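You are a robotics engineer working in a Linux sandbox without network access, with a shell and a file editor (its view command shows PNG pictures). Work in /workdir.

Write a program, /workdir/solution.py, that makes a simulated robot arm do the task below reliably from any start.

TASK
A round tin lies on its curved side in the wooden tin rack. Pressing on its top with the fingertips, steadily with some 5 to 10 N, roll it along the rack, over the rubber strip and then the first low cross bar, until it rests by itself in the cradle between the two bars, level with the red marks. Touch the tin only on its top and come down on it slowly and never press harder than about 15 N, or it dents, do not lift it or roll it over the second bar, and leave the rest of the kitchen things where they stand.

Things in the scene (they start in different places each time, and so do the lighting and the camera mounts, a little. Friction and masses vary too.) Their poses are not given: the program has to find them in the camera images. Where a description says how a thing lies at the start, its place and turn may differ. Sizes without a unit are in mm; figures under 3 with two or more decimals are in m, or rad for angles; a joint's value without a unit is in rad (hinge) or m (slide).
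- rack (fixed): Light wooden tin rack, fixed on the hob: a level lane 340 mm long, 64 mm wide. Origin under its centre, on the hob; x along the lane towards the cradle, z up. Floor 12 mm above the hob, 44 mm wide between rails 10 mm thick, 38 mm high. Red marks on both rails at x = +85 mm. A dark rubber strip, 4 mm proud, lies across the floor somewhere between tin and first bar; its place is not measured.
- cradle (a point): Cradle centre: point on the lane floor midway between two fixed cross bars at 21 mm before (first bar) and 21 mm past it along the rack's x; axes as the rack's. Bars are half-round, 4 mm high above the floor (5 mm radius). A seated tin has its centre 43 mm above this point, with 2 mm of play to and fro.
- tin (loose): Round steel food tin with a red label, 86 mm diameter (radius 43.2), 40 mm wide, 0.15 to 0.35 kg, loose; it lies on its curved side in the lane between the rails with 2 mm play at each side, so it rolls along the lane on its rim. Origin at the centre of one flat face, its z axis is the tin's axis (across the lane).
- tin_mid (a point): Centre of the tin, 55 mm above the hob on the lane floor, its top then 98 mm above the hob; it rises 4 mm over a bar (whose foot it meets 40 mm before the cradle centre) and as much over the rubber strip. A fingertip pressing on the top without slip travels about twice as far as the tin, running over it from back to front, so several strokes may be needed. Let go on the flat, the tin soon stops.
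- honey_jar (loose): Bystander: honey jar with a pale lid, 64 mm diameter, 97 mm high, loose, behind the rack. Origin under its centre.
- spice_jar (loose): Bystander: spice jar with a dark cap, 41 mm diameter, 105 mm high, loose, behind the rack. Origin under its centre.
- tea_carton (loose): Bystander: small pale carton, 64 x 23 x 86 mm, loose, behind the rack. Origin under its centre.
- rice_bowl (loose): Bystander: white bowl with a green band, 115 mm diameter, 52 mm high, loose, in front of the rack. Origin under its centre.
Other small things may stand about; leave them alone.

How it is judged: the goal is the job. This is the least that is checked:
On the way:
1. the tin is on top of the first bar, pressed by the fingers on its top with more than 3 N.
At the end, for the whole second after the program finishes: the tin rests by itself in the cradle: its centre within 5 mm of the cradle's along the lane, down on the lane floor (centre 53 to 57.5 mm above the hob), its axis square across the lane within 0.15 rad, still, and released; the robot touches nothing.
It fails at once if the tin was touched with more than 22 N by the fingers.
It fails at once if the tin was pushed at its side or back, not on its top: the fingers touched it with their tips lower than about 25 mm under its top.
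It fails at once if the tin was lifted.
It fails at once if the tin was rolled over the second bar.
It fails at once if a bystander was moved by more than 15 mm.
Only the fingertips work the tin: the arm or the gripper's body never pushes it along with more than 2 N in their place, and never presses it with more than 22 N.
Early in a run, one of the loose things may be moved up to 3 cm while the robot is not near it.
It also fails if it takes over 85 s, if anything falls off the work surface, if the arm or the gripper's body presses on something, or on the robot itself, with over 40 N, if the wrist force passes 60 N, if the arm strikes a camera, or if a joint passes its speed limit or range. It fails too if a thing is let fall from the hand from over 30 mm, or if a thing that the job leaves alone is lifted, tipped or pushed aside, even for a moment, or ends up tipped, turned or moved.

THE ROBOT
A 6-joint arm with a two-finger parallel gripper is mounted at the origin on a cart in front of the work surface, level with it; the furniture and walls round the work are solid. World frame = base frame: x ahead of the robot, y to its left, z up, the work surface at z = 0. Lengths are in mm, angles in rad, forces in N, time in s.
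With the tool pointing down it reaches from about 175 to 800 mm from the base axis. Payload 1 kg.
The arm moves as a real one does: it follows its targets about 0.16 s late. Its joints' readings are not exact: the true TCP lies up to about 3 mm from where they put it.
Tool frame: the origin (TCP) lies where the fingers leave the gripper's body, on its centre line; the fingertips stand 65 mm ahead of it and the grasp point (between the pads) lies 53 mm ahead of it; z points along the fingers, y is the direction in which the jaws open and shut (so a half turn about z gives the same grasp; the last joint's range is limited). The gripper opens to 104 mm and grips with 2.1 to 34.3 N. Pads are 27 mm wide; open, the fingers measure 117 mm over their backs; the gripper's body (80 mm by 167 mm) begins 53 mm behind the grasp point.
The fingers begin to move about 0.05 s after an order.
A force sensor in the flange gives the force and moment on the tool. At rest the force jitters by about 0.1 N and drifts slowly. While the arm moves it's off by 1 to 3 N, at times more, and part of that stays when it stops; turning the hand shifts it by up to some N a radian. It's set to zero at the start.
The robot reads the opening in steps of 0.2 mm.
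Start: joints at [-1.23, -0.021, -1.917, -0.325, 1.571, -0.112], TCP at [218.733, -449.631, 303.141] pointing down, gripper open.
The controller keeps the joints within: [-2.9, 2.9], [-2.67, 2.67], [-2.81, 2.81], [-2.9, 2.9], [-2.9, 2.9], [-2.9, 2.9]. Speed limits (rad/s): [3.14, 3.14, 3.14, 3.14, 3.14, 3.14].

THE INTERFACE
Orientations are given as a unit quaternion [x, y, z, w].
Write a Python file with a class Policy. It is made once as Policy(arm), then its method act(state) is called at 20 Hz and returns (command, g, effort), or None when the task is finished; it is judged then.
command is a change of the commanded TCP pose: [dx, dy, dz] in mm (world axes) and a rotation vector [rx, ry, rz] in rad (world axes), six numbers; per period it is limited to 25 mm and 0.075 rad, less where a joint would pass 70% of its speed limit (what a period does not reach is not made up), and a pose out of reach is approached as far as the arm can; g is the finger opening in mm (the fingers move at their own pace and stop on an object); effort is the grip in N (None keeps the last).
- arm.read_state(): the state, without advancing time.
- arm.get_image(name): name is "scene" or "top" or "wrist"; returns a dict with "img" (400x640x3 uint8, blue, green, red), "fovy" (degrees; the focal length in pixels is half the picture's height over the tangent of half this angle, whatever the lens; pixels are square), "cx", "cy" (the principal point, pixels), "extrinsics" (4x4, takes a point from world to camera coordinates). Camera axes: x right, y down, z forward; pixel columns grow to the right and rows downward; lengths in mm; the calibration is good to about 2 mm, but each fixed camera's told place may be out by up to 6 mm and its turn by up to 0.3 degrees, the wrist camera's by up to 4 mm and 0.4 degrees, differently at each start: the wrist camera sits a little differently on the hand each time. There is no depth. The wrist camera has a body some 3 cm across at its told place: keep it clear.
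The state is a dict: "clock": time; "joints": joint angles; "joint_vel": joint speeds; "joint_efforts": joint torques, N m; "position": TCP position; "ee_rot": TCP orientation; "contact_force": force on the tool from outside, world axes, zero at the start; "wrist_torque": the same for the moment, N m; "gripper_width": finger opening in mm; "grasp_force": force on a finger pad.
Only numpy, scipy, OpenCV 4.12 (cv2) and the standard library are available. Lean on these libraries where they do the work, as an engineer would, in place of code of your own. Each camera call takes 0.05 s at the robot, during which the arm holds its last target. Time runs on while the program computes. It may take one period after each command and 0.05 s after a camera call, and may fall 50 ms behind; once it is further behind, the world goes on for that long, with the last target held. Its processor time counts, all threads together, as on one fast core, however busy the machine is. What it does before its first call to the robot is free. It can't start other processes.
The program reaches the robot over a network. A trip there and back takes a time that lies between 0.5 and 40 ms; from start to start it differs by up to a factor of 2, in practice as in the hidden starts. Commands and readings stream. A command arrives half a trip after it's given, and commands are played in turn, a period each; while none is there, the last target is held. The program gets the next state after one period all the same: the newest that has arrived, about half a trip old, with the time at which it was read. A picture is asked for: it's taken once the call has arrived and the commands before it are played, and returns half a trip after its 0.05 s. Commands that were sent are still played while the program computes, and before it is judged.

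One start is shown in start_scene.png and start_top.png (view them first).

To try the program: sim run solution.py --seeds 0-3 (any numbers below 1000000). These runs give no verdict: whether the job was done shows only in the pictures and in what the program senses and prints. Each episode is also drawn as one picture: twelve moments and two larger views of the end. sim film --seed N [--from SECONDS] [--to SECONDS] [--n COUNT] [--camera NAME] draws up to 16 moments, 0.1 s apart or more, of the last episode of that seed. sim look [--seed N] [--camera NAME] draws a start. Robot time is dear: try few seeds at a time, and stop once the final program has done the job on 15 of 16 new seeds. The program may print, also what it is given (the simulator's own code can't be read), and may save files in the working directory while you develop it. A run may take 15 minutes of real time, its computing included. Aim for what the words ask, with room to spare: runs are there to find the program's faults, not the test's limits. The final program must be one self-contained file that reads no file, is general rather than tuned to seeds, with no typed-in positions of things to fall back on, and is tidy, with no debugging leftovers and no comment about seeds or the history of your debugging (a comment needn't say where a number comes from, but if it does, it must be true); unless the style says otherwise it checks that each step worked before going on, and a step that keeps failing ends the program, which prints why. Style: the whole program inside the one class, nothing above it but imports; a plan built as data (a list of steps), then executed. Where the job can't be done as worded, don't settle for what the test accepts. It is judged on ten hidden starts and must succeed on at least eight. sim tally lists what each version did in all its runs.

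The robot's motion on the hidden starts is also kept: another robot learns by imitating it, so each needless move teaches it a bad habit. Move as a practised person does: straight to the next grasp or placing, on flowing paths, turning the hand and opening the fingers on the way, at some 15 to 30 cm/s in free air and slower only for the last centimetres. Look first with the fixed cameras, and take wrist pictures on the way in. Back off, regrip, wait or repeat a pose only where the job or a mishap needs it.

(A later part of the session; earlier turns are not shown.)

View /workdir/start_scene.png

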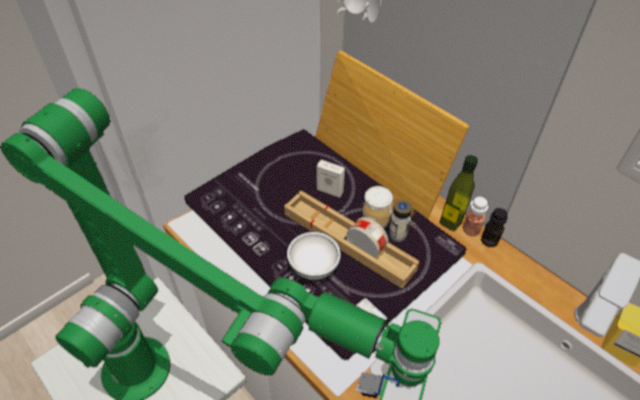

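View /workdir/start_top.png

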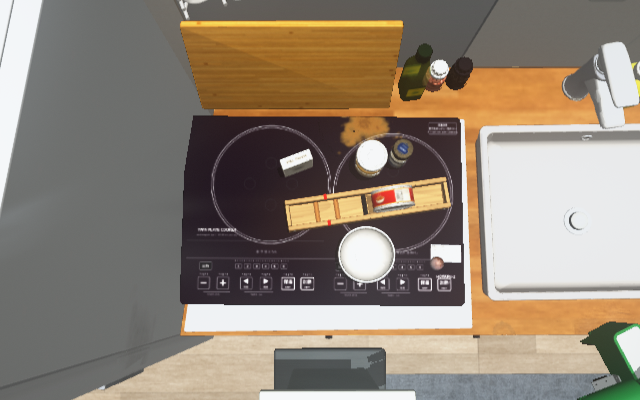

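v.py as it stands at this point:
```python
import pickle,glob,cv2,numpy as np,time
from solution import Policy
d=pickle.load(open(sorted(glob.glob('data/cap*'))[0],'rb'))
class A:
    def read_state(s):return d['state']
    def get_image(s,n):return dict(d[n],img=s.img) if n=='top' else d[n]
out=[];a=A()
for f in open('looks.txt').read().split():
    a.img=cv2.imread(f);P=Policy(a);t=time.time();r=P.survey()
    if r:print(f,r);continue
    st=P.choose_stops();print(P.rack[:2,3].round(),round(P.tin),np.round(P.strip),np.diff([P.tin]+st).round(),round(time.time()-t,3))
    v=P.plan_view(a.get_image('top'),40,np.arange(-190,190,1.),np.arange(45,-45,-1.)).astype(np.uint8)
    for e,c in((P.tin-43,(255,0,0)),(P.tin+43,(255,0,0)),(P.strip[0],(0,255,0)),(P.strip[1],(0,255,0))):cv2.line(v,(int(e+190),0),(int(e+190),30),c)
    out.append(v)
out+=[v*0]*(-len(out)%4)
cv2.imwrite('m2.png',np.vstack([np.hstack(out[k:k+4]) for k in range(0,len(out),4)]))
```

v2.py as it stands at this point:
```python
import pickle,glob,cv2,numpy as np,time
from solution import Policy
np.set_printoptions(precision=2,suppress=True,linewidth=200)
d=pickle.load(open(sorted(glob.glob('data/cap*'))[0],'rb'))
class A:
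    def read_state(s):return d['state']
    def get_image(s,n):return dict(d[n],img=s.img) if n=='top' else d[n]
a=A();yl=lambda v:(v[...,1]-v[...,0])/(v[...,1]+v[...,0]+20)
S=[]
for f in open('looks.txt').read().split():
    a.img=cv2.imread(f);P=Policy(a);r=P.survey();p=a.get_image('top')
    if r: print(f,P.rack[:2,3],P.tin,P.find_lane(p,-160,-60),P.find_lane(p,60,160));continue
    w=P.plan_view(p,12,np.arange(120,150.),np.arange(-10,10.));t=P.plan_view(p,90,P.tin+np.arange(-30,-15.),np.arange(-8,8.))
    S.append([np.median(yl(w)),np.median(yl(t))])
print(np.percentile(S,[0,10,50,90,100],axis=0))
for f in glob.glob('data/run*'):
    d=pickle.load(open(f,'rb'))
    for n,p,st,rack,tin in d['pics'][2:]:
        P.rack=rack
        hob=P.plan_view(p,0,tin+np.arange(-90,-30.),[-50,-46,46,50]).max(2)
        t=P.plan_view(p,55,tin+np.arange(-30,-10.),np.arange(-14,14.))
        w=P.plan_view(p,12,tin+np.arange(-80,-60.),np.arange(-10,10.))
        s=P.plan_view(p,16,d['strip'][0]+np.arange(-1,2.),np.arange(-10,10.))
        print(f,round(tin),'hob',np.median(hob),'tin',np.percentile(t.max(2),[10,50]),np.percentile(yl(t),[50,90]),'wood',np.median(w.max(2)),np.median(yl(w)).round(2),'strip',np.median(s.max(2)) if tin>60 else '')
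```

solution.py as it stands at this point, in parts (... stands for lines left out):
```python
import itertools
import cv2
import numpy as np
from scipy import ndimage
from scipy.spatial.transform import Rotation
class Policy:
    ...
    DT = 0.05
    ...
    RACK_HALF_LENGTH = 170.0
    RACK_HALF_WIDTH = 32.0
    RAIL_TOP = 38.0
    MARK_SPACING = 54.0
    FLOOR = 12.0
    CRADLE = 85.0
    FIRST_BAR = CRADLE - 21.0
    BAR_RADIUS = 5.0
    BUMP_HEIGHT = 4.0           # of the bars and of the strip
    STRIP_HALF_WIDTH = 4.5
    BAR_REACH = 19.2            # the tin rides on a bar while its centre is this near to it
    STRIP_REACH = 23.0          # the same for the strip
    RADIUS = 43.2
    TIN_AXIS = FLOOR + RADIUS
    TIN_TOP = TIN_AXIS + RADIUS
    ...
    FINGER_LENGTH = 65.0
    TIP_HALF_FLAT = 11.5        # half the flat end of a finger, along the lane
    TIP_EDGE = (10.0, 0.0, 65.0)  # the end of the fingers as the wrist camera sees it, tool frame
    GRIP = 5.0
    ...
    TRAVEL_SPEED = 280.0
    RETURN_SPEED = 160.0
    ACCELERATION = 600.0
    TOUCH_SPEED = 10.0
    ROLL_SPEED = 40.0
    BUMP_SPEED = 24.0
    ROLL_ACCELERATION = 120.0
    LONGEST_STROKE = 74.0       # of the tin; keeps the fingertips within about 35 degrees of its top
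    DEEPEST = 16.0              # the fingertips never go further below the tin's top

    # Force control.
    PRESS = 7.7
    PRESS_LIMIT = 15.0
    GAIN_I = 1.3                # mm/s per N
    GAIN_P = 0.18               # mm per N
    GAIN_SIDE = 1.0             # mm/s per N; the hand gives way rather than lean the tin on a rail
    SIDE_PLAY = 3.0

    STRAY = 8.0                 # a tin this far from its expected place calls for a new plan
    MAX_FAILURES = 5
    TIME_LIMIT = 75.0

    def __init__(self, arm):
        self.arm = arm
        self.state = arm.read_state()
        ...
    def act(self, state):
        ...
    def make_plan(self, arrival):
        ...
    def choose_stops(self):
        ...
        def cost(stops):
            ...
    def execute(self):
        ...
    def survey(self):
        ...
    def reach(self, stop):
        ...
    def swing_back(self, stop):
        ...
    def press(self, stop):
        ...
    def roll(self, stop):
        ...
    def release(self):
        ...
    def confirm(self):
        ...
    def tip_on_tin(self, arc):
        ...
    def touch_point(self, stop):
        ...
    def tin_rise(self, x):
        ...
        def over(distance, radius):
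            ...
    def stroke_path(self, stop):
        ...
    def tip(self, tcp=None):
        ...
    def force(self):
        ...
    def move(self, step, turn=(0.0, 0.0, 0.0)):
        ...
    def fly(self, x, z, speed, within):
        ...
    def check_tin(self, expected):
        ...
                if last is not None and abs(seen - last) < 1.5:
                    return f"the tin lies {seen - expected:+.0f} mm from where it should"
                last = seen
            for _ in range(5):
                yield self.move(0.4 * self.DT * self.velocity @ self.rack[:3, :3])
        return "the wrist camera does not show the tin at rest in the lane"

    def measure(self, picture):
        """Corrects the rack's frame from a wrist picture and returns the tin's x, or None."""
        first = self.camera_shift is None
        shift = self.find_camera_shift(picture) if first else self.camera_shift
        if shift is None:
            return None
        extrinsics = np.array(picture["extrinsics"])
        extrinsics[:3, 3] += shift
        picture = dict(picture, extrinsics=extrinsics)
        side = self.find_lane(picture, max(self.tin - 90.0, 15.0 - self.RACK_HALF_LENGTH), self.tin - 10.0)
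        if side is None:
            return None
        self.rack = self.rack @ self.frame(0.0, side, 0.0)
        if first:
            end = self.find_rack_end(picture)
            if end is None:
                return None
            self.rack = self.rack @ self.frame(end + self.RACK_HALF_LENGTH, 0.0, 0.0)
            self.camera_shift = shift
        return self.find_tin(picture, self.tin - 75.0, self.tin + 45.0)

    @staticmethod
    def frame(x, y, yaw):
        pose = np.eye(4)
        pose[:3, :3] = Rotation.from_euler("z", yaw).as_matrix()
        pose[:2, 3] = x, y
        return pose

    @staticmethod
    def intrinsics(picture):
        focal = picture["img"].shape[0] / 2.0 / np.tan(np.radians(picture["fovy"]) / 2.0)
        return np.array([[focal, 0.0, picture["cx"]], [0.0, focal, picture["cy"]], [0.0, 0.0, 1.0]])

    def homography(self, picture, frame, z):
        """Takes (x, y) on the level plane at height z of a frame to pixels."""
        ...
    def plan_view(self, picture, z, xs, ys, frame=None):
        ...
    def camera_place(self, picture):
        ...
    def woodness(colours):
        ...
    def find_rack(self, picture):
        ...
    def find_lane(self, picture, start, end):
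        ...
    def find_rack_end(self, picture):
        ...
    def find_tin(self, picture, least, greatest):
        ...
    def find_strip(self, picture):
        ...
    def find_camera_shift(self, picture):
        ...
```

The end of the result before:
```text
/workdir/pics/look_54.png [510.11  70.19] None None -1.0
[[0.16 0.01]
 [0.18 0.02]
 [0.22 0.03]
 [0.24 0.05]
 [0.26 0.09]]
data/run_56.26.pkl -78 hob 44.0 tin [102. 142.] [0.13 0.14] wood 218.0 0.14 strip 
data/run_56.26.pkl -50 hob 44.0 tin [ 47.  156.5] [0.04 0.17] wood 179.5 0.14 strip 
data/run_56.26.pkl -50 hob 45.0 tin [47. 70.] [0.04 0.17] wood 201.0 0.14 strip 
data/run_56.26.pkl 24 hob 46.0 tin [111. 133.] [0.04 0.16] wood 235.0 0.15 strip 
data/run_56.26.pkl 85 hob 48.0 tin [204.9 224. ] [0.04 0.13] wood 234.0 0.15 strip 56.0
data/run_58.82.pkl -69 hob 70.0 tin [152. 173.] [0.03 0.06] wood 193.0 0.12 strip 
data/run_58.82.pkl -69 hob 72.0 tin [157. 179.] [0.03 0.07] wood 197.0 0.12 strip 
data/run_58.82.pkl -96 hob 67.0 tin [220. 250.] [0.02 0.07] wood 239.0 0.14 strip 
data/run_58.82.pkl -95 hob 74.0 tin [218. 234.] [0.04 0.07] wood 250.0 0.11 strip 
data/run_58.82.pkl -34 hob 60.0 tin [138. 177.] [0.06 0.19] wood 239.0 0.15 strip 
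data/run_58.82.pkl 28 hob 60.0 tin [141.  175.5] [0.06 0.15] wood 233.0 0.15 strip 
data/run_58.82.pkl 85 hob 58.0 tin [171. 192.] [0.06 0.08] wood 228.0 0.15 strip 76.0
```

```bash
cd /workdir; python3 - <<'E'
s=open('solution.py').read()
def rep(a,b):
    global s
    assert s.count(a)==1,a
    s=s.replace(a,b)
rep("PRESS = 7.7","PRESS = 7.5")
i=s.index("    def measure");j=s.index("    @staticmethod\n    def frame")
s=s[:i]+'''    def measure(self, picture):
        """Corrects the rack's frame from a wrist picture and returns the tin's x, or None."""
        first = self.camera_shift is None
        shift = self.find_camera_shift(picture) if first else self.camera_shift
        extrinsics = np.array(picture["extrinsics"])
        extrinsics[:3, 3] += shift
        picture = dict(picture, extrinsics=extrinsics)
        start = max(self.tin - 100.0, 10.0 - self.RACK_HALF_LENGTH)
        contrast, side = self.find_lane(picture, self.rack, np.arange(start, self.tin - 10.0, 2.0))
        if contrast < self.LEAST_CONTRAST:
            return None
        self.rack = self.rack @ self.frame(0.0, side, 0.0)
        if first:
            contrast, end = self.find_rack_end(picture)
            if contrast < self.LEAST_CONTRAST:
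                return None
            self.rack = self.rack @ self.frame(end + self.RACK_HALF_LENGTH, 0.0, 0.0)
            self.camera_shift = shift
        return self.find_tin(picture, self.tin - 70.0, self.tin + 45.0)

'''+s[j:]
i=s.index("    @staticmethod\n    def woodness")
s=s[:i]+'''    @staticmethod
    def yellowness(colours):
        """High for the rack's wood, lit or shaded; near zero for hob, strip, steel and label."""
        return colours[..., 1] - colours[..., 0]

    def edge_steps(self, profile):
        """The size of the step at each sample of a profile taken every half millimetre."""
        sigma = 4.0
        return ndimage.gaussian_filter1d(profile, sigma, order=1) * sigma * np.sqrt(2.0 * np.pi)

    def find_rack(self, picture):
        """Sets the rack's frame from the pair of red marks that has wooden rails running through it."""
        blue, green, red = np.moveaxis(picture["img"].astype(np.float32), -1, 0)
        mask = (red > 70.0) & (np.maximum(green, blue) < 0.52 * red) & (green - blue < 0.18 * red)
        _, _, stats, centres = cv2.connectedComponentsWithStats(mask.astype(np.uint8))
        centres = centres[(stats[:, cv2.CC_STAT_AREA] >= 3) & (stats[:, cv2.CC_STAT_AREA] < 50)]
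        if len(centres) < 2:
            return False
        to_world = np.linalg.inv(self.homography(picture, np.eye(4), self.RAIL_TOP))
        marks = cv2.perspectiveTransform(centres[None], to_world)[0]
        xs, best = np.arange(-160.0, 161.0, 8.0), 0.0
        for left, right in itertools.permutations(marks, 2):
            across = left - right
            if abs(np.linalg.norm(across) - self.MARK_SPACING) > 7.0:
                continue
            for yaw in np.arctan2(-across[0], across[1]) + np.radians(np.arange(-5.0, 5.1, 0.4)):
                frame = self.frame(*(left + right) / 2.0, yaw) @ self.frame(-self.CRADLE, 0.0, 0.0)
                contrast, side = self.find_lane(picture, frame, xs)
                if contrast > best and abs(side) < 6.0:
                    best, self.rack = contrast, frame @ self.frame(0.0, side, 0.0)
        return best > self.LEAST_CONTRAST

    def find_lane(self, picture, frame, xs):
        """The contrast of the rails' outer edges on a stretch of the lane, and the y midway between them."""
        ys = np.arange(-60.0, 60.1, 0.5)
        steps = self.edge_steps(self.yellowness(self.plan_view(picture, self.RAIL_TOP, xs, ys, frame)).mean(axis=1))
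        width = int(4 * self.RACK_HALF_WIDTH)
        contrast = np.sqrt(np.maximum(steps[:-width], 0.0) * np.maximum(-steps[width:], 0.0))
        return contrast.max(), ys[contrast.argmax()] + self.RACK_HALF_WIDTH

    def find_rack_end(self, picture):
        """The contrast and x of the rack's back end. Seen from behind, its outline is the foot of the end wall."""
        behind = self.camera_place(picture)[0] < -self.RACK_HALF_LENGTH
        xs = np.arange(-25.0, 25.1, 0.5) - self.RACK_HALF_LENGTH
        view = self.plan_view(picture, 0.0 if behind else self.RAIL_TOP, xs, np.arange(-26.0, 27.0, 2.0))
        steps = self.edge_steps(self.yellowness(view).mean(axis=0))
        return steps.max(), xs[steps.argmax()]

    def lane_materials(self, picture, z, xs, ys):
        """How far each point of a grid looks like wood and like black rubber, both from 0 to 1.

        The rails and the hob beside them serve as samples, which takes out the light and haze.
        """
        def tint(colours):
            return self.yellowness(colours) / (colours[..., 0] + colours[..., 1] + 20.0)

        stretch = np.arange(max(xs[0] - 20.0, 5.0 - self.RACK_HALF_LENGTH), xs[-1], 2.0)
        rails = self.plan_view(picture, self.RAIL_TOP, stretch, [-28.0, -26.0, 26.0, 28.0])
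        hob = self.plan_view(picture, self.RAIL_TOP, stretch, [-46.0, -42.0, -38.0, 38.0, 42.0, 46.0])
        black, light = np.median(hob.max(axis=2)), np.percentile(rails.max(axis=2), 80)
        view = self.plan_view(picture, z, xs, ys)
        rubber = np.interp((view.max(axis=2) - black) / max(light - black, 1.0), [0.14, 0.24], [1.0, 0.0])
        wood = np.interp(tint(view) / max(np.percentile(tint(rails), 60), 0.05), [0.45, 0.7], [0.0, 1.0])
        return wood * (view[..., 1] > 0.5 * view[..., 2]), rubber

    def find_tin(self, picture, least, greatest):
        """The x of the tin's centre, from the back edge of its outline against the lane, or None."""
        before, after = 8, 30
        xs = np.arange(max(least - self.RADIUS, -self.RACK_HALF_LENGTH - before), greatest - self.RADIUS + after, 1.0)
        wood, rubber = self.lane_materials(picture, self.TIN_AXIS, xs, np.arange(-16.0, 17.0, 1.0))
        tin = ((1.0 - wood) * (1.0 - rubber)).mean(axis=0)
        score = np.correlate(tin, np.r_[np.full(before, -1.0 / before), np.full(after, 1.0 / after)])
        if score.max() < 0.3:
            return None
        edge, camera = xs[score.argmax() + before] - 0.5, self.camera_place(picture)
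        slant = np.arctan2(edge - camera[0], camera[2] - self.TIN_AXIS)
        return float(edge + self.RADIUS / np.cos(slant))

    def find_strip(self, picture):
        """Bounds on the x of the strip's centre: one value if it shows, else the floor that the tin hides."""
        z, camera = self.FLOOR + self.BUMP_HEIGHT, self.camera_place(picture)
        in_sight = camera[0] + (self.tin + self.RADIUS - camera[0]) * (camera[2] - z) / (camera[2] - self.TIN_AXIS)
        xs = np.arange(in_sight, max(self.FIRST_BAR - 8.0, in_sight + 5.0), 0.5)
        _, rubber = self.lane_materials(picture, z, xs, np.arange(-12.0, 13.0, 2.0))
        dark = xs[np.median(rubber, axis=0) > 0.5]
        if len(dark) >= 3:
            centre = dark[-1] + 1.0 - self.STRIP_HALF_WIDTH
            return centre, centre
        return self.tin + self.STRIP_REACH, in_sight + 3.0 - self.STRIP_HALF_WIDTH

    def find_camera_shift(self, picture):
        """The shift, in camera axes, that puts the closed fingertips where the wrist picture shows them.

        The fingers show dark against the tin. If their outline is unclear, the told place stands.
        """
        told, intrinsics = self.told_tip, self.intrinsics(picture)
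        column, row = np.rint(intrinsics @ told / told[2]).astype(int)[:2] - 30
        red = cv2.GaussianBlur(picture["img"][row:row + 60, column:column + 60, 2].astype(np.float32), (0, 0), 1.0)
        dark = red < np.percentile(red[-10:], 25) + 25.0
        labels, _ = ndimage.label(ndimage.binary_opening(dark, np.ones((3, 3))))
        rows, columns = np.nonzero(np.isin(labels, labels[-3]) & (labels > 0))
        end = columns[rows < rows.min(initial=60) + 8]
        if not len(end) or rows.min() < 12 or not 20 < np.ptp(end) < 36:
            return np.zeros(3)
        seen = [column + (end.min() + end.max()) / 2.0, row + rows.min() - 1.0, 1.0]
        return np.linalg.solve(intrinsics, seen) * told[2] - told
'''
rep("    def edge_steps(self, profile)","    @staticmethod\n    def edge_steps(profile)")
rep("    STRAY = 8.0 ","    # Checks.\n    LEAST_CONTRAST = 12.0       # of an edge of the rack, in grey levels\n    STRAY = 8.0 ")
open('solution.py','w').write(s)
E
cat > v3.py <<'E'
import pickle,glob,cv2,numpy as np,sys
from solution import Policy
from scipy.spatial.transform import Rotation as R
np.set_printoptions(precision=1,suppress=True,linewidth=200)
for f in sorted(glob.glob('data/run*')):
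    d=pickle.load(open(f,'rb'))
    class A:
        def read_state(s):return d['log'][0]
        def get_image(s,n):return d['pics'][0 if n=='wrist' else 1][1]
    P=Policy(A());P.survey();print(f,round(P.tin,1),np.array(P.strip),'top contrast',round(P.find_lane(d['pics'][1][1],P.rack,np.arange(-160,161,8.))[0]))
    for n,p,st,rack,tin in d['pics'][2:]:
        P.tin=tin;t=P.measure(p)
        print('   ',round(tin,1),t and round(t,1),P.rack[:2,3],P.camera_shift,round(P.find_lane(p,P.rack,np.arange(max(tin-100,-160),tin-10,2))[0]),np.array(P.find_rack_end(p)) if tin<-40 else '')
E
python3 v3.py; python3 v.py | awk '{printf "%s%s",$0,(NR%2?"   |   ":"\n")}'
```

View /workdir/m2.png

```text
data/run_56.26.pkl -49.3 [-0.8 -0.8] top contrast 59
    -78.3 -51.3 [573.   43.6] [0. 0. 0.] 39 [  46.5 -170. ]
    -50.4 -52.0 [573.   43.6] [0. 0. 0.] 43 [  48.7 -170.5]
    -50.0 -51.8 [573.   43.6] [0. 0. 0.] 43 [  51. -171.]
    23.8 20.9 [573.5  43.4] [0. 0. 0.] 37 
    85.0 84.5 [573.5  43.4] [0. 0. 0.] 40 
data/run_58.82.pkl -96.8 [2.4 2.4] top contrast 56
    -68.8 -96.0 [530.3   9.1] [ 1.8 -2.   0. ] 35 [  48.4 -172. ]
    -68.8 -96.0 [529.8   9. ] [ 1.8 -2.   0. ] 29 [  48.9 -172. ]
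    -96.0 -96.0 [530.3   9.1] [ 1.8 -2.   0. ] 37 [  48.4 -172. ]
    -95.0 -95.4 [530.3   9.1] [ 1.8 -2.   0. ] 36 [  38.6 -171.5]
    -34.2 -35.9 [530.8   9.1] [ 1.8 -2.   0. ] 38 
    27.8 29.1 [530.8   9.1] [ 1.8 -2.   0. ] 34 
    85.0 85.5 [530.8   9.1] [ 1.8 -2.   0. ] 34 
[488. 156.] -63 [10. 10.] [47. 52. 49.] 0.022   |   [558.  99.] -45 [-22.  -2.] [69. 61.] 0.018
[515. 120.] -44 [1. 1.] [70. 59.] 0.016   |   [520. -48.] -61 [7. 7.] [42. 52. 51.] 0.017
[513.  74.] -66 [-12. -12.] [28. 62. 61.] 0.017   |   [510. 102.] -66 [-9. -9.] [32. 60. 59.] 0.016
[526.  96.] -85 [11. 11.] [61. 60. 49.] 0.018   |   [530. -59.] -91 [-6. -6.] [59. 58. 59.] 0.019
[535. -84.] -78 [-15. -15.] [38. 62. 63.] 0.019   |   [482.  -4.] -73 [-3. -3.] [45. 56. 57.] 0.017
[498. -48.] -96 [-14. -14.] [55. 62. 63.] 0.018   |   [483. -43.] -91 [3. 3.] [58. 60. 57.] 0.016
[521.  52.] -83 [-20. -20.] [37. 66. 65.] 0.018   |   [528. -56.] -95 [-4. -4.] [60. 60. 59.] 0.017
[517.  17.] -51 [-2. -2.] [23. 56. 57.] 0.018   |   [508. -38.] -89 [-22. -22.] [40. 66. 67.] 0.02
[535.  72.] -86 [-6. -6.] [54. 58. 59.] 0.021   |   [567.  70.] -88 [-5. -5.] [58. 58. 57.] 0.017
[509. 128.] -75 [-4. -4.] [45. 58. 57.] 0.016   |   [485.  11.] -69 [4. 4.] [47. 54. 53.] 0.016
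[522. -53.] -46 [-2. -2.] [70. 61.] 0.016   |   [559. -34.] -85 [0. 0.] [57. 56. 57.] 0.016
[529. -39.] -52 [6. 6.] [32. 52. 53.] 0.016   |   [549. -44.] -56 [-33. -16.] [70. 71.] 0.016
[525. -36.] -76 [-1. -1.] [49. 56. 55.] 0.016   |   [566.  89.] -82 [-19. -19.] [36. 66. 65.] 0.017
[529.  29.] -74 [-19. -19.] [30. 64. 65.] 0.017   |   [497. -30.] -87 [-12. -12.] [48. 62. 61.] 0.018
[527.  30.] -74 [-20. -20.] [28. 66. 65.] 0.018   |   [521. -69.] -52 [5. 5.] [29. 54. 53.] 0.017
[516.  21.] -61 [4. 4.] [39. 54. 53.] 0.016   |   [547.  27.] -63 [-19. -19.] [71. 34. 43.] 0.016
[565.  64.] -47 [7. 7.] [27. 52. 53.] 0.017   |   [500.  76.] -68 [-1. -1.] [42. 56. 55.] 0.017
[510.  70.] -91 [-14. -14.] [51. 62. 63.] 0.018   |   [536. -85.] -50 [-13. -13.] [68. 67.] 0.017
[509. -51.] -88 [7. 7.] [62. 60. 51.] 0.017   |   [508. -81.] -99 [-7. -7.] [61. 62. 61.] 0.018
[469. -16.] -96 [7. 7.] [65. 64. 51.] 0.017   |   [538. -24.] -51 [10. 10.] [35. 52. 49.] 0.016
```

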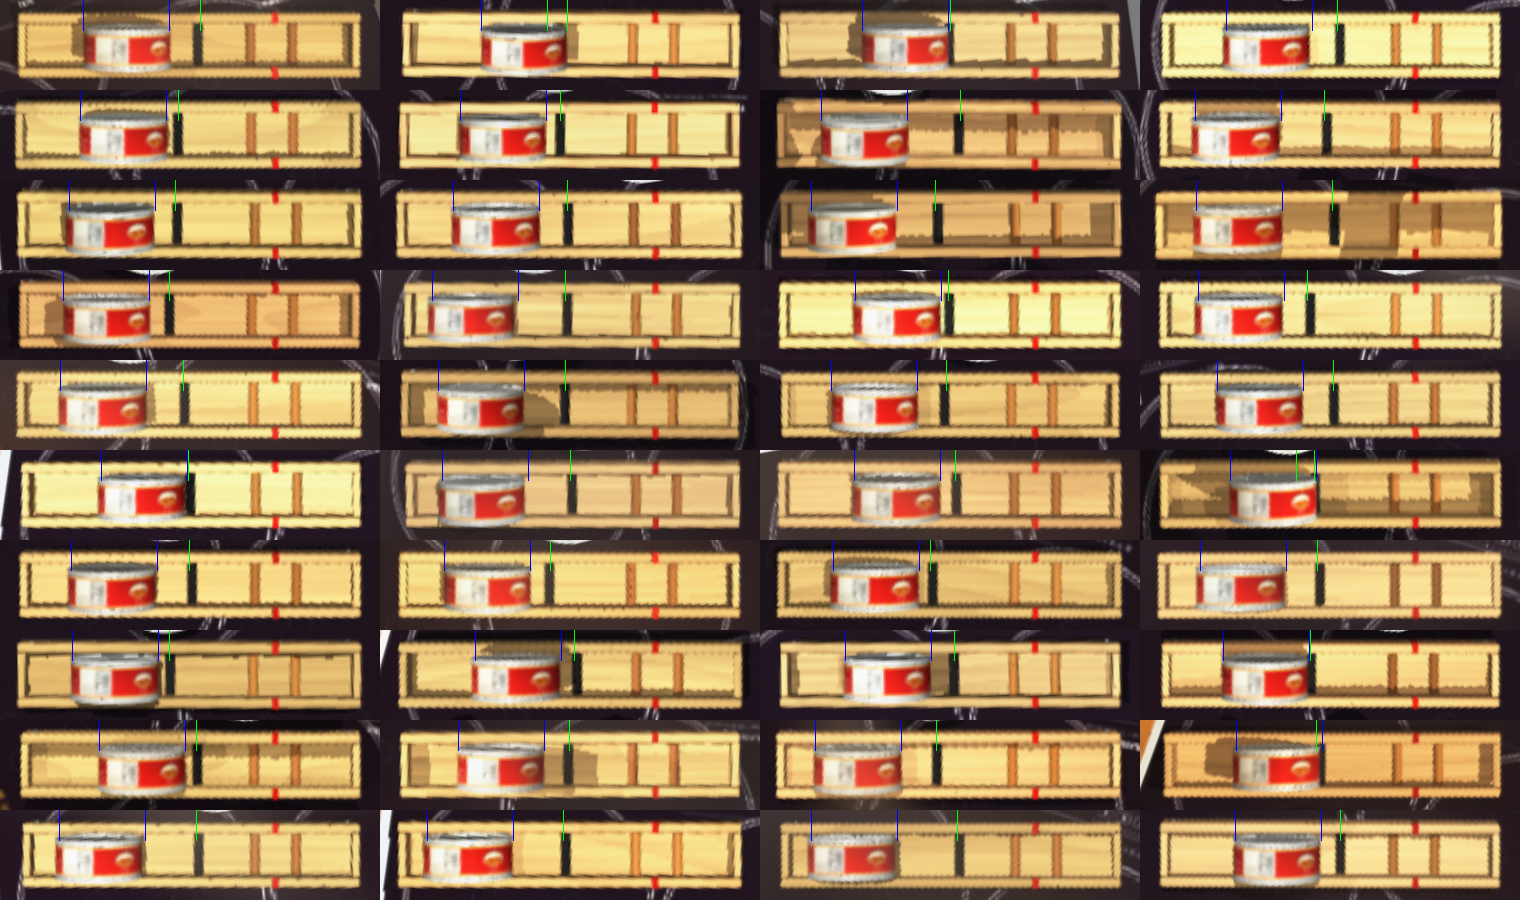

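```bash
cd /workdir; sed -i 's/if len(dark) >= 3:/if len(dark) >= 6:/' solution.py; cat > v2.py <<'E'
import pickle,glob,cv2,numpy as np
rows=[]
for f in sorted(glob.glob('data/run*')):
    d=pickle.load(open(f,'rb'));a=[];b=[]
    for n,p,*_ in d['pics'][2:7]:
        w=p['img'][214:274,296:356];red=cv2.GaussianBlur(w[...,2].astype(np.float32),(0,0),1)
        a.append(w);b.append(np.dstack([(red<np.percentile(red[-10:],25)+25)*np.uint8(255)]*3))
    rows+=[np.hstack(a),np.hstack(b)]
cv2.imwrite('m.png',cv2.resize(np.vstack(rows),None,fx=4,fy=4,interpolation=cv2.INTER_NEAREST))
E
python3 v2.py
```

View /workdir/m.png

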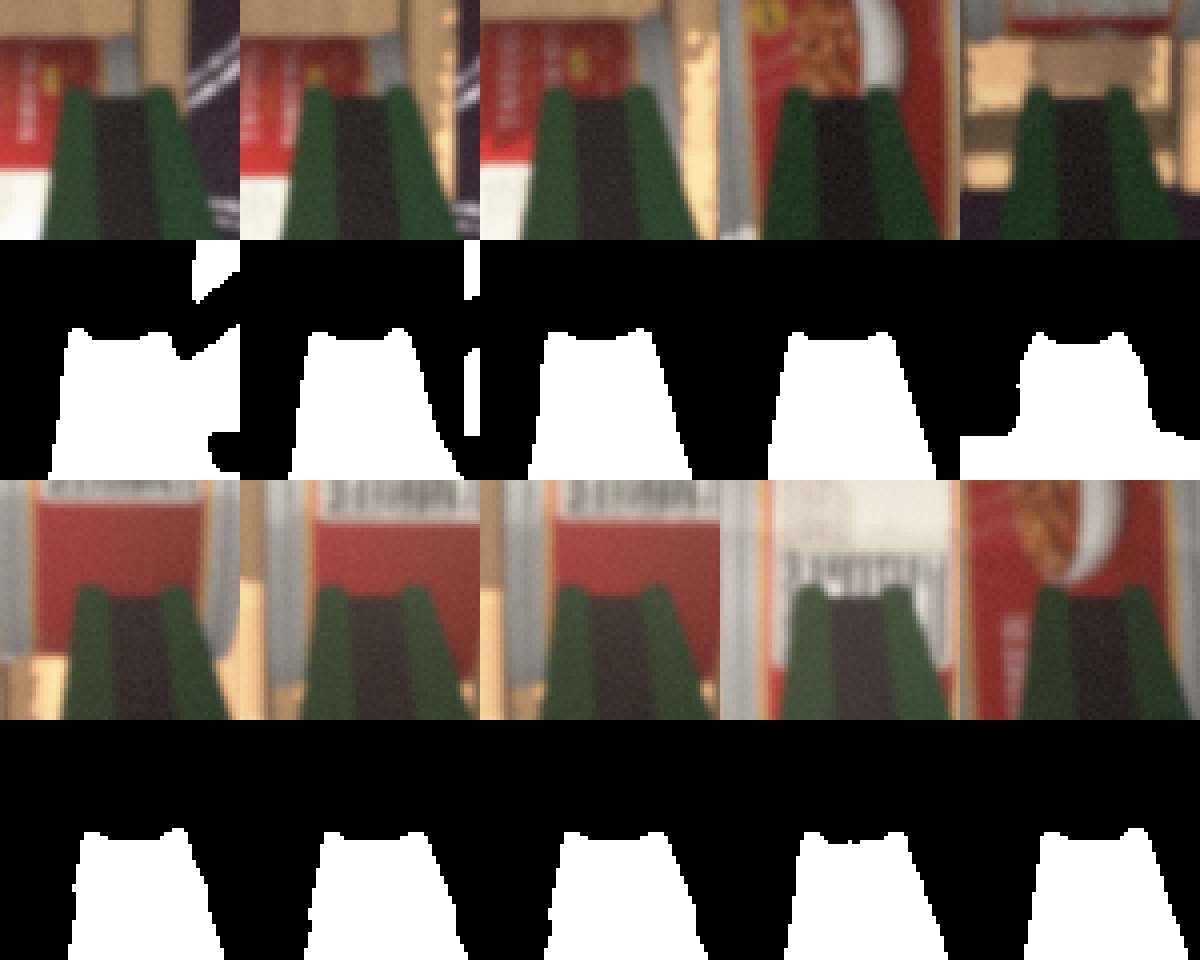

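```bash
cd /workdir; python3 - <<'E'
s=open('solution.py').read()
i=s.index("        red = cv2.GaussianBlur");j=s.index("        labels, _ =")
s=s[:i]+'''        window = cv2.GaussianBlur(picture["img"][row:row + 60, column:column + 60].astype(np.float32), (0, 0), 1.0)
        green, red = window[..., 1], window[..., 2]
        finger = (red < np.percentile(red[-10:], 25) + 30.0) & (green > red)
'''+s[j:]
s=s.replace("binary_opening(dark,","binary_opening(finger,").replace("The fingers show dark against the tin.","The fingers are dark green.")
open('solution.py','w').write(s)
E
python3 v3.py; cat solution.py
```

```text
data/run_56.26.pkl -49.3 [-0.8 -0.8] top contrast 59
    -78.3 -51.3 [574.7  47.2] [ 0.4 -4.   0. ] 39 [  46.2 -174. ]
    -50.4 -52.0 [574.2  47.4] [ 0.4 -4.   0. ] 42 [  48.7 -174.5]
    -50.0 -51.8 [574.7  47.2] [ 0.4 -4.   0. ] 44 [  50.8 -175. ]
    23.8 20.9 [574.7  47.2] [ 0.4 -4.   0. ] 36 
    85.0 84.5 [574.7  47.2] [ 0.4 -4.   0. ] 39 
data/run_58.82.pkl -96.8 [2.4 2.4] top contrast 56
    -68.8 -96.0 [530.9   8.7] [ 2.  -1.6  0. ] 35 [  48.6 -171.5]
    -68.8 -96.0 [530.4   8.6] [ 2.  -1.6  0. ] 29 [  48.9 -171.5]
    -96.0 -96.0 [530.4   8.6] [ 2.  -1.6  0. ] 38 [  48.4 -171.5]
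    -95.0 -95.4 [530.4   8.6] [ 2.  -1.6  0. ] 36 [  38.6 -171. ]
    -34.2 -34.9 [530.9   8.7] [ 2.  -1.6  0. ] 38 
    27.8 29.1 [530.9   8.7] [ 2.  -1.6  0. ] 34 
    85.0 86.6 [531.4   8.8] [ 2.  -1.6  0. ] 35 
import itertools

import cv2
import numpy as np
from scipy import ndimage
from scipy.spatial.transform import Rotation


class Policy:
    """Rolls the tin into the rack's cradle with force-controlled strokes of the closed fingers.

    Places are in the rack's frame unless said otherwise: x along the lane towards the cradle,
    z up from the hob. Units are mm, N and s.
    """

    DT = 0.05

    # Rack and tin.
    RACK_HALF_LENGTH = 170.0
    RACK_HALF_WIDTH = 32.0
    RAIL_TOP = 38.0
    MARK_SPACING = 54.0
    FLOOR = 12.0
    CRADLE = 85.0
    FIRST_BAR = CRADLE - 21.0
    BAR_RADIUS = 5.0
    BUMP_HEIGHT = 4.0           # of the bars and of the strip
    STRIP_HALF_WIDTH = 4.5
    BAR_REACH = 19.2            # the tin rides on a bar while its centre is this near to it
    STRIP_REACH = 23.0          # the same for the strip
    RADIUS = 43.2
    TIN_AXIS = FLOOR + RADIUS
    TIN_TOP = TIN_AXIS + RADIUS

    # Hand.
    FINGER_LENGTH = 65.0
    TIP_HALF_FLAT = 11.5        # half the flat end of a finger, along the lane
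    TIP_EDGE = (10.0, 0.0, 65.0)  # the end of the fingers as the wrist camera sees it, tool frame
    GRIP = 5.0

    # Motion.
    TRAVEL_SPEED = 280.0
    RETURN_SPEED = 160.0
    ACCELERATION = 600.0
    TOUCH_SPEED = 10.0
    ROLL_SPEED = 40.0
    BUMP_SPEED = 24.0
    ROLL_ACCELERATION = 120.0
    LONGEST_STROKE = 74.0       # of the tin; keeps the fingertips within about 35 degrees of its top
    DEEPEST = 16.0              # the fingertips never go further below the tin's top

    # Force control.
    PRESS = 7.5
    PRESS_LIMIT = 15.0
    GAIN_I = 1.3                # mm/s per N
    GAIN_P = 0.18               # mm per N
    GAIN_SIDE = 1.0             # mm/s per N; the hand gives way rather than lean the tin on a rail
    SIDE_PLAY = 3.0

    # Checks.
    LEAST_CONTRAST = 12.0       # of an edge of the rack, in grey levels
    STRAY = 8.0                 # a tin this far from its expected place calls for a new plan
    MAX_FAILURES = 5
    TIME_LIMIT = 75.0

    def __init__(self, arm):
        self.arm = arm
        self.state = arm.read_state()
        self.target = np.array(self.state["position"], float)   # commanded TCP, world
        self.attitude = Rotation.from_quat(self.state["ee_rot"])
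        self.velocity = np.zeros(3)                             # of the command, world
        self.rack = np.eye(4)                                   # rack frame to world
        self.tin = None                                         # x of the tin's centre
        self.strip = None                                       # least and greatest x its centre may have
        self.told_tip = None                                    # TIP_EDGE in the wrist camera's told axes
        self.camera_shift = None                                # error of the wrist camera's told place
        self.force_zero = np.zeros(3)
        self.top_height = self.TIN_TOP                          # commanded tip height at which the top is met
        self.touch_margin = 6.0                                 # the slow descent starts this far above the tin
        self.touch_x = None                                     # where the fingertips last came down
        self.commands = self.execute()

    def act(self, state):
        self.state = state
        command = next(self.commands, None)
        return None if command is None else (command, 0.0, self.GRIP)

    # ------------------------------------------------------------------ plan

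    def make_plan(self, arrival):
        """The steps from the tin's present place to the cradle, as a list of (step, arguments)."""
        plan = []
        for stop in self.choose_stops():
            plan += [(arrival, (stop,)), (self.press, (stop,)), (self.roll, (stop,)), (self.release, ())]
            arrival = self.swing_back
        return plan + [(self.confirm, ())]

    def choose_stops(self):
        """Where the strokes end: as few and as even as can be, with the tin let go on the flat only."""
        if self.tin > self.FIRST_BAR - self.BAR_REACH / 2.0:
            return []
        last_flat = self.FIRST_BAR - self.BAR_REACH - 3.0
        places = np.arange(last_flat, self.tin + 10.0, -2.0)[::-1]
        clear = self.STRIP_REACH + 2.0
        flat = places[(places < self.strip[0] - clear) | (places > self.strip[1] + clear) | (places == last_flat)]

        def cost(stops):
            strokes = [b - a for a, b in itertools.pairwise((self.tin, *stops, self.CRADLE))]
            return max(max(strokes) - self.LONGEST_STROKE, 0.0), len(strokes), sum(s * s for s in strokes)

        best = ()
        for count in (1, 2, 3):
            if cost(best)[0] > 0.0:
                best = min([best, *itertools.combinations(flat.tolist(), count)], key=cost)
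        return [*best, self.CRADLE]

    def execute(self):
        """Runs the plan. A step returns what went wrong, if anything; the rest is then planned anew."""
        problem = self.survey()
        if problem:
            print("Stopped:", problem)
            return
        plan = self.make_plan(self.reach)
        failures = 0
        while plan:
            step, arguments = plan.pop(0)
            problem = yield from step(*arguments)
            if not problem:
                continue
            failures += 1
            print(f"{step.__name__}: {problem}")
            yield from self.release()
            if failures > self.MAX_FAILURES or self.state["clock"] > self.TIME_LIMIT:
                print(f"Stopped after {failures} mishaps and {self.state['clock']:.0f} s; the last: {problem}")
                return
            plan = self.make_plan(self.swing_back)
        print("Done: the tin rests in the cradle.")

    # ----------------------------------------------------------------- steps

    def survey(self):
        """Notes how the wrist camera is said to sit, and finds rack, tin and strip with the top camera."""
        edge = self.target + self.attitude.apply(self.TIP_EDGE)
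        self.told_tip = (np.asarray(self.arm.get_image("wrist")["extrinsics"]) @ np.r_[edge, 1.0])[:3]
        for _ in range(3):
            picture = self.arm.get_image("top")
            if self.find_rack(picture):
                self.tin = self.find_tin(picture, -self.RACK_HALF_LENGTH, self.CRADLE)
                if self.tin is not None:
                    self.strip = self.find_strip(picture)
                    return None
        return "the top camera does not show the rack with the tin in it"

    def reach(self, stop):
        """Flies in over the tin, closing the fingers and turning the hand, and looks on the way down."""
        x = self.touch_point(stop)[0]
        yield from self.fly(x, self.TIN_TOP + 55.0, self.TRAVEL_SPEED, within=25.0)
        yield from self.fly(x, self.TIN_TOP + 30.0, self.RETURN_SPEED, within=8.0)
        return (yield from self.check_tin(self.tin))

    def swing_back(self, stop):
        """Returns over the tin to the start of the next stroke, and looks on the way."""
        yield from self.fly(self.touch_point(stop)[0], self.top_height + 13.0, self.RETURN_SPEED, within=10.0)
        return (yield from self.check_tin(self.tin))

    def press(self, stop):
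        """Comes down slowly on the top of the tin until the fingertips press firmly."""
        x, drop = self.touch_point(stop)
        yield from self.fly(x, self.top_height - drop + self.touch_margin, self.RETURN_SPEED, within=1.0)
        free, touched = [], False
        while self.tip()[2] > self.top_height - self.DEEPEST - 3.0:
            if not touched:
                # The zero trails the newest readings, so that the onset of contact stays out of it.
                free.append(self.state["contact_force"])
                self.force_zero = np.median(free[-11:-4] or free, axis=0)
                self.touch_x = self.tip(self.state["position"])[0]
            force = self.force()[2]
            touched = force > (1.5 if len(free) > 6 else 3.0)
            if force > 0.6 * self.PRESS:
                self.top_height = self.tip()[2] + drop + 2.5
                self.touch_margin = 5.5
                return None
            speed = self.TOUCH_SPEED * min(1.0, 1.0 - force / self.PRESS)
            yield self.move([0.0, 0.0, -speed * self.DT])
        return "the fingertips did not meet the tin"

    def roll(self, stop):
        """Follows the path of a fingertip that rolls the tin without slip; the force sets the height."""
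        tins, xs, zs, speeds = self.stroke_path(stop)
        x, speed, last_error = xs[0], 0.0, self.force()[2] - self.PRESS
        deadline = self.state["clock"] + 3.0 * (xs[-1] - xs[0]) / self.BUMP_SPEED + 1.0
        while x < xs[-1]:
            force = self.force()
            if force[2] > self.PRESS_LIMIT or abs(force[0]) > self.PRESS + 2.0:
                return "the tin resists too much"
            if self.tip(self.state["position"])[2] < self.top_height - self.DEEPEST:
                return "the fingertips ran off the top of the tin"
            if self.state["clock"] > deadline:
                return "the force cannot be kept steady"
            error = force[2] - self.PRESS
            wanted = np.interp(x, xs, speeds) * np.interp(abs(error), [1.5, 4.0], [1.0, 0.15])
            wanted = min(wanted, np.sqrt(self.ROLL_ACCELERATION * (xs[-1] - x)) + 3.0)
            speed = min(wanted, speed + self.ROLL_ACCELERATION * self.DT)
            ahead = min(x + speed * self.DT, xs[-1])
            rise = np.interp(ahead, xs, zs) - np.interp(x, xs, zs)
            rise += self.GAIN_I * error * self.DT + self.GAIN_P * (error - last_error)
            y = self.tip()[1]
            give = np.clip(y + self.GAIN_SIDE * force[1] * self.DT, -self.SIDE_PLAY, self.SIDE_PLAY) - y
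            yield self.move([ahead - x, give, rise])
            x, last_error = ahead, error
            self.tin = float(np.interp(x, xs, tins))
        return None

    def release(self):
        """Lifts the fingertips straight off the tin."""
        while self.tip()[2] < self.top_height + 7.0:
            speed = min(max(self.velocity[2], 0.0) + 0.3 * self.ACCELERATION * self.DT, self.RETURN_SPEED)
            yield self.move([0.0, 0.0, speed * self.DT])
        return None

    def confirm(self):
        """Rises clear and checks that the tin lies between the bars."""
        yield from self.fly(self.tip()[0], self.top_height + 45.0, self.RETURN_SPEED, within=0.5)
        return (yield from self.check_tin(self.CRADLE))

    # --------------------------------------------------------- rolling model

    def tip_on_tin(self, arc):
        """Fingertip centre ahead of the tin's centre, and its drop below the tin's top.

        arc is the distance rolled since the middle of the fingertip lay on the very top. The tin
        rolls first along the flat of the tip and then round its edge.
        """
        flat = np.clip(arc, -self.TIP_HALF_FLAT, self.TIP_HALF_FLAT)
        angle = (arc - flat) / self.RADIUS
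        return flat + self.RADIUS * np.sin(angle), self.RADIUS * (1.0 - np.cos(angle))

    def touch_point(self, stop):
        """Fingertip x and drop at the start of a stroke that is centred on the tin's top."""
        offset, drop = self.tip_on_tin(-min(stop - self.tin, self.LONGEST_STROKE) / 2.0)
        return self.tin + offset, drop

    def tin_rise(self, x):
        """How far the first bar and the strip (if it was seen) raise a tin whose centre is at x."""
        def over(distance, radius):
            return np.sqrt(np.maximum(radius ** 2 - distance ** 2, 0.0)) - radius + self.BUMP_HEIGHT

        rise = over(x - self.FIRST_BAR, self.RADIUS + self.BAR_RADIUS)
        if self.strip[0] == self.strip[1]:
            beyond = np.maximum(np.abs(x - self.strip[0]) - self.STRIP_HALF_WIDTH, 0.0)
            rise = np.maximum(rise, over(beyond, self.RADIUS))
        return np.maximum(rise, 0.0)

    def stroke_path(self, stop):
        """Samples of a stroke from the present touch: tin x, fingertip x, height and speed."""
        arcs = np.linspace(-60.0, 60.0, 121)
        first_arc = np.interp(self.touch_x - self.tin, self.tip_on_tin(arcs)[0], arcs)
        tins = np.linspace(self.tin, stop, 100)
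        rise = self.tin_rise(tins)
        rolled = np.r_[0.0, np.cumsum(np.hypot(np.diff(tins), np.diff(rise)))]
        offset, drop = self.tip_on_tin(first_arc + rolled)
        near = self.STRIP_REACH + 4.0
        bumpy = (np.abs(tins - np.clip(tins, *self.strip)) < near) | (np.abs(tins - self.FIRST_BAR) < near)
        return tins, tins + offset, rise - drop, np.where(bumpy, self.BUMP_SPEED, self.ROLL_SPEED)

    # ---------------------------------------------------------------- motion

    def tip(self, tcp=None):
        """The fingertips in the rack's frame, for a TCP position or else the commanded one."""
        tcp = self.target if tcp is None else np.asarray(tcp)
        return (tcp - self.rack[:3, 3]) @ self.rack[:3, :3] - [0.0, 0.0, self.FINGER_LENGTH]

    def force(self):
        """The force on the fingertips, along the rack's axes."""
        return (np.asarray(self.state["contact_force"]) - self.force_zero) @ self.rack[:3, :3]

    def move(self, step, turn=(0.0, 0.0, 0.0)):
        """The command for a step along the rack's axes and a turn about the world's."""
        step = self.rack[:3, :3] @ step
        self.target = self.target + step
        self.velocity = step / self.DT
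        self.attitude = Rotation.from_rotvec(turn) * self.attitude
        return np.r_[step, turn]

    def fly(self, x, z, speed, within):
        """Steers the fingertips to a point over the lane; ends `within` of it, so that moves blend.

        The hand turns on the way until it points down with the wrist camera trailing.
        """
        upright = Rotation.from_matrix(self.rack[:3, :3] * [-1.0, 1.0, -1.0])
        while True:
            way = np.array([x, 0.0, z]) - self.tip()
            distance = np.linalg.norm(way)
            if distance <= within:
                return
            wanted = way / distance * min(speed, np.sqrt(self.ACCELERATION * distance), 0.6 * distance / self.DT)
            velocity = self.velocity @ self.rack[:3, :3]
            change = wanted - velocity
            change *= min(1.0, self.ACCELERATION * self.DT / (np.linalg.norm(change) + 1e-9))
            step = (velocity + change) * self.DT
            share = min(1.0, np.linalg.norm(step) / max(distance - within, 1e-9))
            turn = (upright * self.attitude.inv()).as_rotvec() * share
            yield self.move(step, turn * min(1.0, 0.06 / (np.linalg.norm(turn) + 1e-9)))

    # ---------------------------------------------------------------- vision

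    def check_tin(self, expected):
        """Checks the tin's place with the wrist camera. A tin that has strayed is watched until it is still."""
        last = None
        for _ in range(8):
            seen = self.measure(self.arm.get_image("wrist"))
            if seen is not None:
                self.tin = seen
                if abs(seen - expected) < self.STRAY:
                    return None
                if last is not None and abs(seen - last) < 1.5:
                    return f"the tin lies {seen - expected:+.0f} mm from where it should"
                last = seen
            for _ in range(5):
                yield self.move(0.4 * self.DT * self.velocity @ self.rack[:3, :3])
        return "the wrist camera does not show the tin at rest in the lane"

    def measure(self, picture):
        """Corrects the rack's frame from a wrist picture and returns the tin's x, or None."""
        first = self.camera_shift is None
        shift = self.find_camera_shift(picture) if first else self.camera_shift
        extrinsics = np.array(picture["extrinsics"])
        extrinsics[:3, 3] += shift
        picture = dict(picture, extrinsics=extrinsics)
        start = max(self.tin - 100.0, 10.0 - self.RACK_HALF_LENGTH)
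        contrast, side = self.find_lane(picture, self.rack, np.arange(start, self.tin - 10.0, 2.0))
        if contrast < self.LEAST_CONTRAST:
            return None
        self.rack = self.rack @ self.frame(0.0, side, 0.0)
        if first:
            contrast, end = self.find_rack_end(picture)
            if contrast < self.LEAST_CONTRAST:
                return None
            self.rack = self.rack @ self.frame(end + self.RACK_HALF_LENGTH, 0.0, 0.0)
            self.camera_shift = shift
        return self.find_tin(picture, self.tin - 70.0, self.tin + 45.0)

    @staticmethod
    def frame(x, y, yaw):
        pose = np.eye(4)
        pose[:3, :3] = Rotation.from_euler("z", yaw).as_matrix()
        pose[:2, 3] = x, y
        return pose

    @staticmethod
    def intrinsics(picture):
        focal = picture["img"].shape[0] / 2.0 / np.tan(np.radians(picture["fovy"]) / 2.0)
        return np.array([[focal, 0.0, picture["cx"]], [0.0, focal, picture["cy"]], [0.0, 0.0, 1.0]])

    def homography(self, picture, frame, z):
        """Takes (x, y) on the level plane at height z of a frame to pixels."""
        plane = np.array([[1.0, 0.0, 0.0], [0.0, 1.0, 0.0], [0.0, 0.0, z], [0.0, 0.0, 1.0]])
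        return self.intrinsics(picture) @ np.asarray(picture["extrinsics"])[:3] @ frame @ plane

    def plan_view(self, picture, z, xs, ys, frame=None):
        """The colours on a grid at height z (rows: y, columns: x) of the rack's or another frame."""
        grid = np.dstack(np.meshgrid(xs, ys)).astype(np.float32)
        homography = self.homography(picture, self.rack if frame is None else frame, z)
        pixels = cv2.perspectiveTransform(grid, homography)
        return cv2.remap(picture["img"], pixels, None, cv2.INTER_LINEAR).astype(np.float32)

    def camera_place(self, picture):
        return np.linalg.inv(np.asarray(picture["extrinsics"]) @ self.rack)[:3, 3]

    @staticmethod
    def yellowness(colours):
        """High for the rack's wood, lit or shaded; near zero for hob, strip, steel and label."""
        return colours[..., 1] - colours[..., 0]

    @staticmethod
    def edge_steps(profile):
        """The size of the step at each sample of a profile taken every half millimetre."""
        sigma = 4.0
        return ndimage.gaussian_filter1d(profile, sigma, order=1) * sigma * np.sqrt(2.0 * np.pi)

    def find_rack(self, picture):
        """Sets the rack's frame from the pair of red marks that has wooden rails running through it."""
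        blue, green, red = np.moveaxis(picture["img"].astype(np.float32), -1, 0)
        mask = (red > 70.0) & (np.maximum(green, blue) < 0.52 * red) & (green - blue < 0.18 * red)
        _, _, stats, centres = cv2.connectedComponentsWithStats(mask.astype(np.uint8))
        centres = centres[(stats[:, cv2.CC_STAT_AREA] >= 3) & (stats[:, cv2.CC_STAT_AREA] < 50)]
        if len(centres) < 2:
            return False
        to_world = np.linalg.inv(self.homography(picture, np.eye(4), self.RAIL_TOP))
        marks = cv2.perspectiveTransform(centres[None], to_world)[0]
        xs, best = np.arange(-160.0, 161.0, 8.0), 0.0
        for left, right in itertools.permutations(marks, 2):
            across = left - right
            if abs(np.linalg.norm(across) - self.MARK_SPACING) > 7.0:
                continue
            for yaw in np.arctan2(-across[0], across[1]) + np.radians(np.arange(-5.0, 5.1, 0.4)):
                frame = self.frame(*(left + right) / 2.0, yaw) @ self.frame(-self.CRADLE, 0.0, 0.0)
                contrast, side = self.find_lane(picture, frame, xs)
                if contrast > best and abs(side) < 6.0:
                    best, self.rack = contrast, frame @ self.frame(0.0, side, 0.0)
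        return best > self.LEAST_CONTRAST

    def find_lane(self, picture, frame, xs):
        """The contrast of the rails' outer edges on a stretch of the lane, and the y midway between them."""
        ys = np.arange(-60.0, 60.1, 0.5)
        steps = self.edge_steps(self.yellowness(self.plan_view(picture, self.RAIL_TOP, xs, ys, frame)).mean(axis=1))
        width = int(4 * self.RACK_HALF_WIDTH)
        contrast = np.sqrt(np.maximum(steps[:-width], 0.0) * np.maximum(-steps[width:], 0.0))
        return contrast.max(), ys[contrast.argmax()] + self.RACK_HALF_WIDTH

    def find_rack_end(self, picture):
        """The contrast and x of the rack's back end. Seen from behind, its outline is the foot of the end wall."""
        behind = self.camera_place(picture)[0] < -self.RACK_HALF_LENGTH
        xs = np.arange(-25.0, 25.1, 0.5) - self.RACK_HALF_LENGTH
        view = self.plan_view(picture, 0.0 if behind else self.RAIL_TOP, xs, np.arange(-26.0, 27.0, 2.0))
        steps = self.edge_steps(self.yellowness(view).mean(axis=0))
        return steps.max(), xs[steps.argmax()]

    def lane_materials(self, picture, z, xs, ys):
        """How far each point of a grid looks like wood and like black rubber, both from 0 to 1.

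        The rails and the hob beside them serve as samples, which takes out the light and haze.
        """
        def tint(colours):
            return self.yellowness(colours) / (colours[..., 0] + colours[..., 1] + 20.0)

        stretch = np.arange(max(xs[0] - 20.0, 5.0 - self.RACK_HALF_LENGTH), xs[-1], 2.0)
        rails = self.plan_view(picture, self.RAIL_TOP, stretch, [-28.0, -26.0, 26.0, 28.0])
        hob = self.plan_view(picture, self.RAIL_TOP, stretch, [-46.0, -42.0, -38.0, 38.0, 42.0, 46.0])
        black, light = np.median(hob.max(axis=2)), np.percentile(rails.max(axis=2), 80)
        view = self.plan_view(picture, z, xs, ys)
        rubber = np.interp((view.max(axis=2) - black) / max(light - black, 1.0), [0.14, 0.24], [1.0, 0.0])
        wood = np.interp(tint(view) / max(np.percentile(tint(rails), 60), 0.05), [0.45, 0.7], [0.0, 1.0])
        return wood * (view[..., 1] > 0.5 * view[..., 2]), rubber

    def find_tin(self, picture, least, greatest):
        """The x of the tin's centre, from the back edge of its outline against the lane, or None."""
        before, after = 8, 30
        xs = np.arange(max(least - self.RADIUS, -self.RACK_HALF_LENGTH - before), greatest - self.RADIUS + after, 1.0)
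        wood, rubber = self.lane_materials(picture, self.TIN_AXIS, xs, np.arange(-16.0, 17.0, 1.0))
        tin = ((1.0 - wood) * (1.0 - rubber)).mean(axis=0)
        score = np.correlate(tin, np.r_[np.full(before, -1.0 / before), np.full(after, 1.0 / after)])
        if score.max() < 0.3:
            return None
        edge, camera = xs[score.argmax() + before] - 0.5, self.camera_place(picture)
        slant = np.arctan2(edge - camera[0], camera[2] - self.TIN_AXIS)
        return float(edge + self.RADIUS / np.cos(slant))

    def find_strip(self, picture):
        """Bounds on the x of the strip's centre: one value if it shows, else the floor that the tin hides."""
        z, camera = self.FLOOR + self.BUMP_HEIGHT, self.camera_place(picture)
        in_sight = camera[0] + (self.tin + self.RADIUS - camera[0]) * (camera[2] - z) / (camera[2] - self.TIN_AXIS)
        xs = np.arange(in_sight, max(self.FIRST_BAR - 8.0, in_sight + 5.0), 0.5)
        _, rubber = self.lane_materials(picture, z, xs, np.arange(-12.0, 13.0, 2.0))
        dark = xs[np.median(rubber, axis=0) > 0.5]
        if len(dark) >= 6:
            centre = dark[-1] + 1.0 - self.STRIP_HALF_WIDTH
            return centre, centre
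        return self.tin + self.STRIP_REACH, in_sight + 3.0 - self.STRIP_HALF_WIDTH

    def find_camera_shift(self, picture):
        """The shift, in camera axes, that puts the closed fingertips where the wrist picture shows them.

        The fingers are dark green. If their outline is unclear, the told place stands.
        """
        told, intrinsics = self.told_tip, self.intrinsics(picture)
        column, row = np.rint(intrinsics @ told / told[2]).astype(int)[:2] - 30
        window = cv2.GaussianBlur(picture["img"][row:row + 60, column:column + 60].astype(np.float32), (0, 0), 1.0)
        green, red = window[..., 1], window[..., 2]
        finger = (red < np.percentile(red[-10:], 25) + 30.0) & (green > red)
        labels, _ = ndimage.label(ndimage.binary_opening(finger, np.ones((3, 3))))
        rows, columns = np.nonzero(np.isin(labels, labels[-3]) & (labels > 0))
        end = columns[rows < rows.min(initial=60) + 8]
        if not len(end) or rows.min() < 12 or not 20 < np.ptp(end) < 36:
            return np.zeros(3)
        seen = [column + (end.min() + end.max()) / 2.0, row + rows.min() - 1.0, 1.0]
        return np.linalg.solve(intrinsics, seen) * told[2] - told
```

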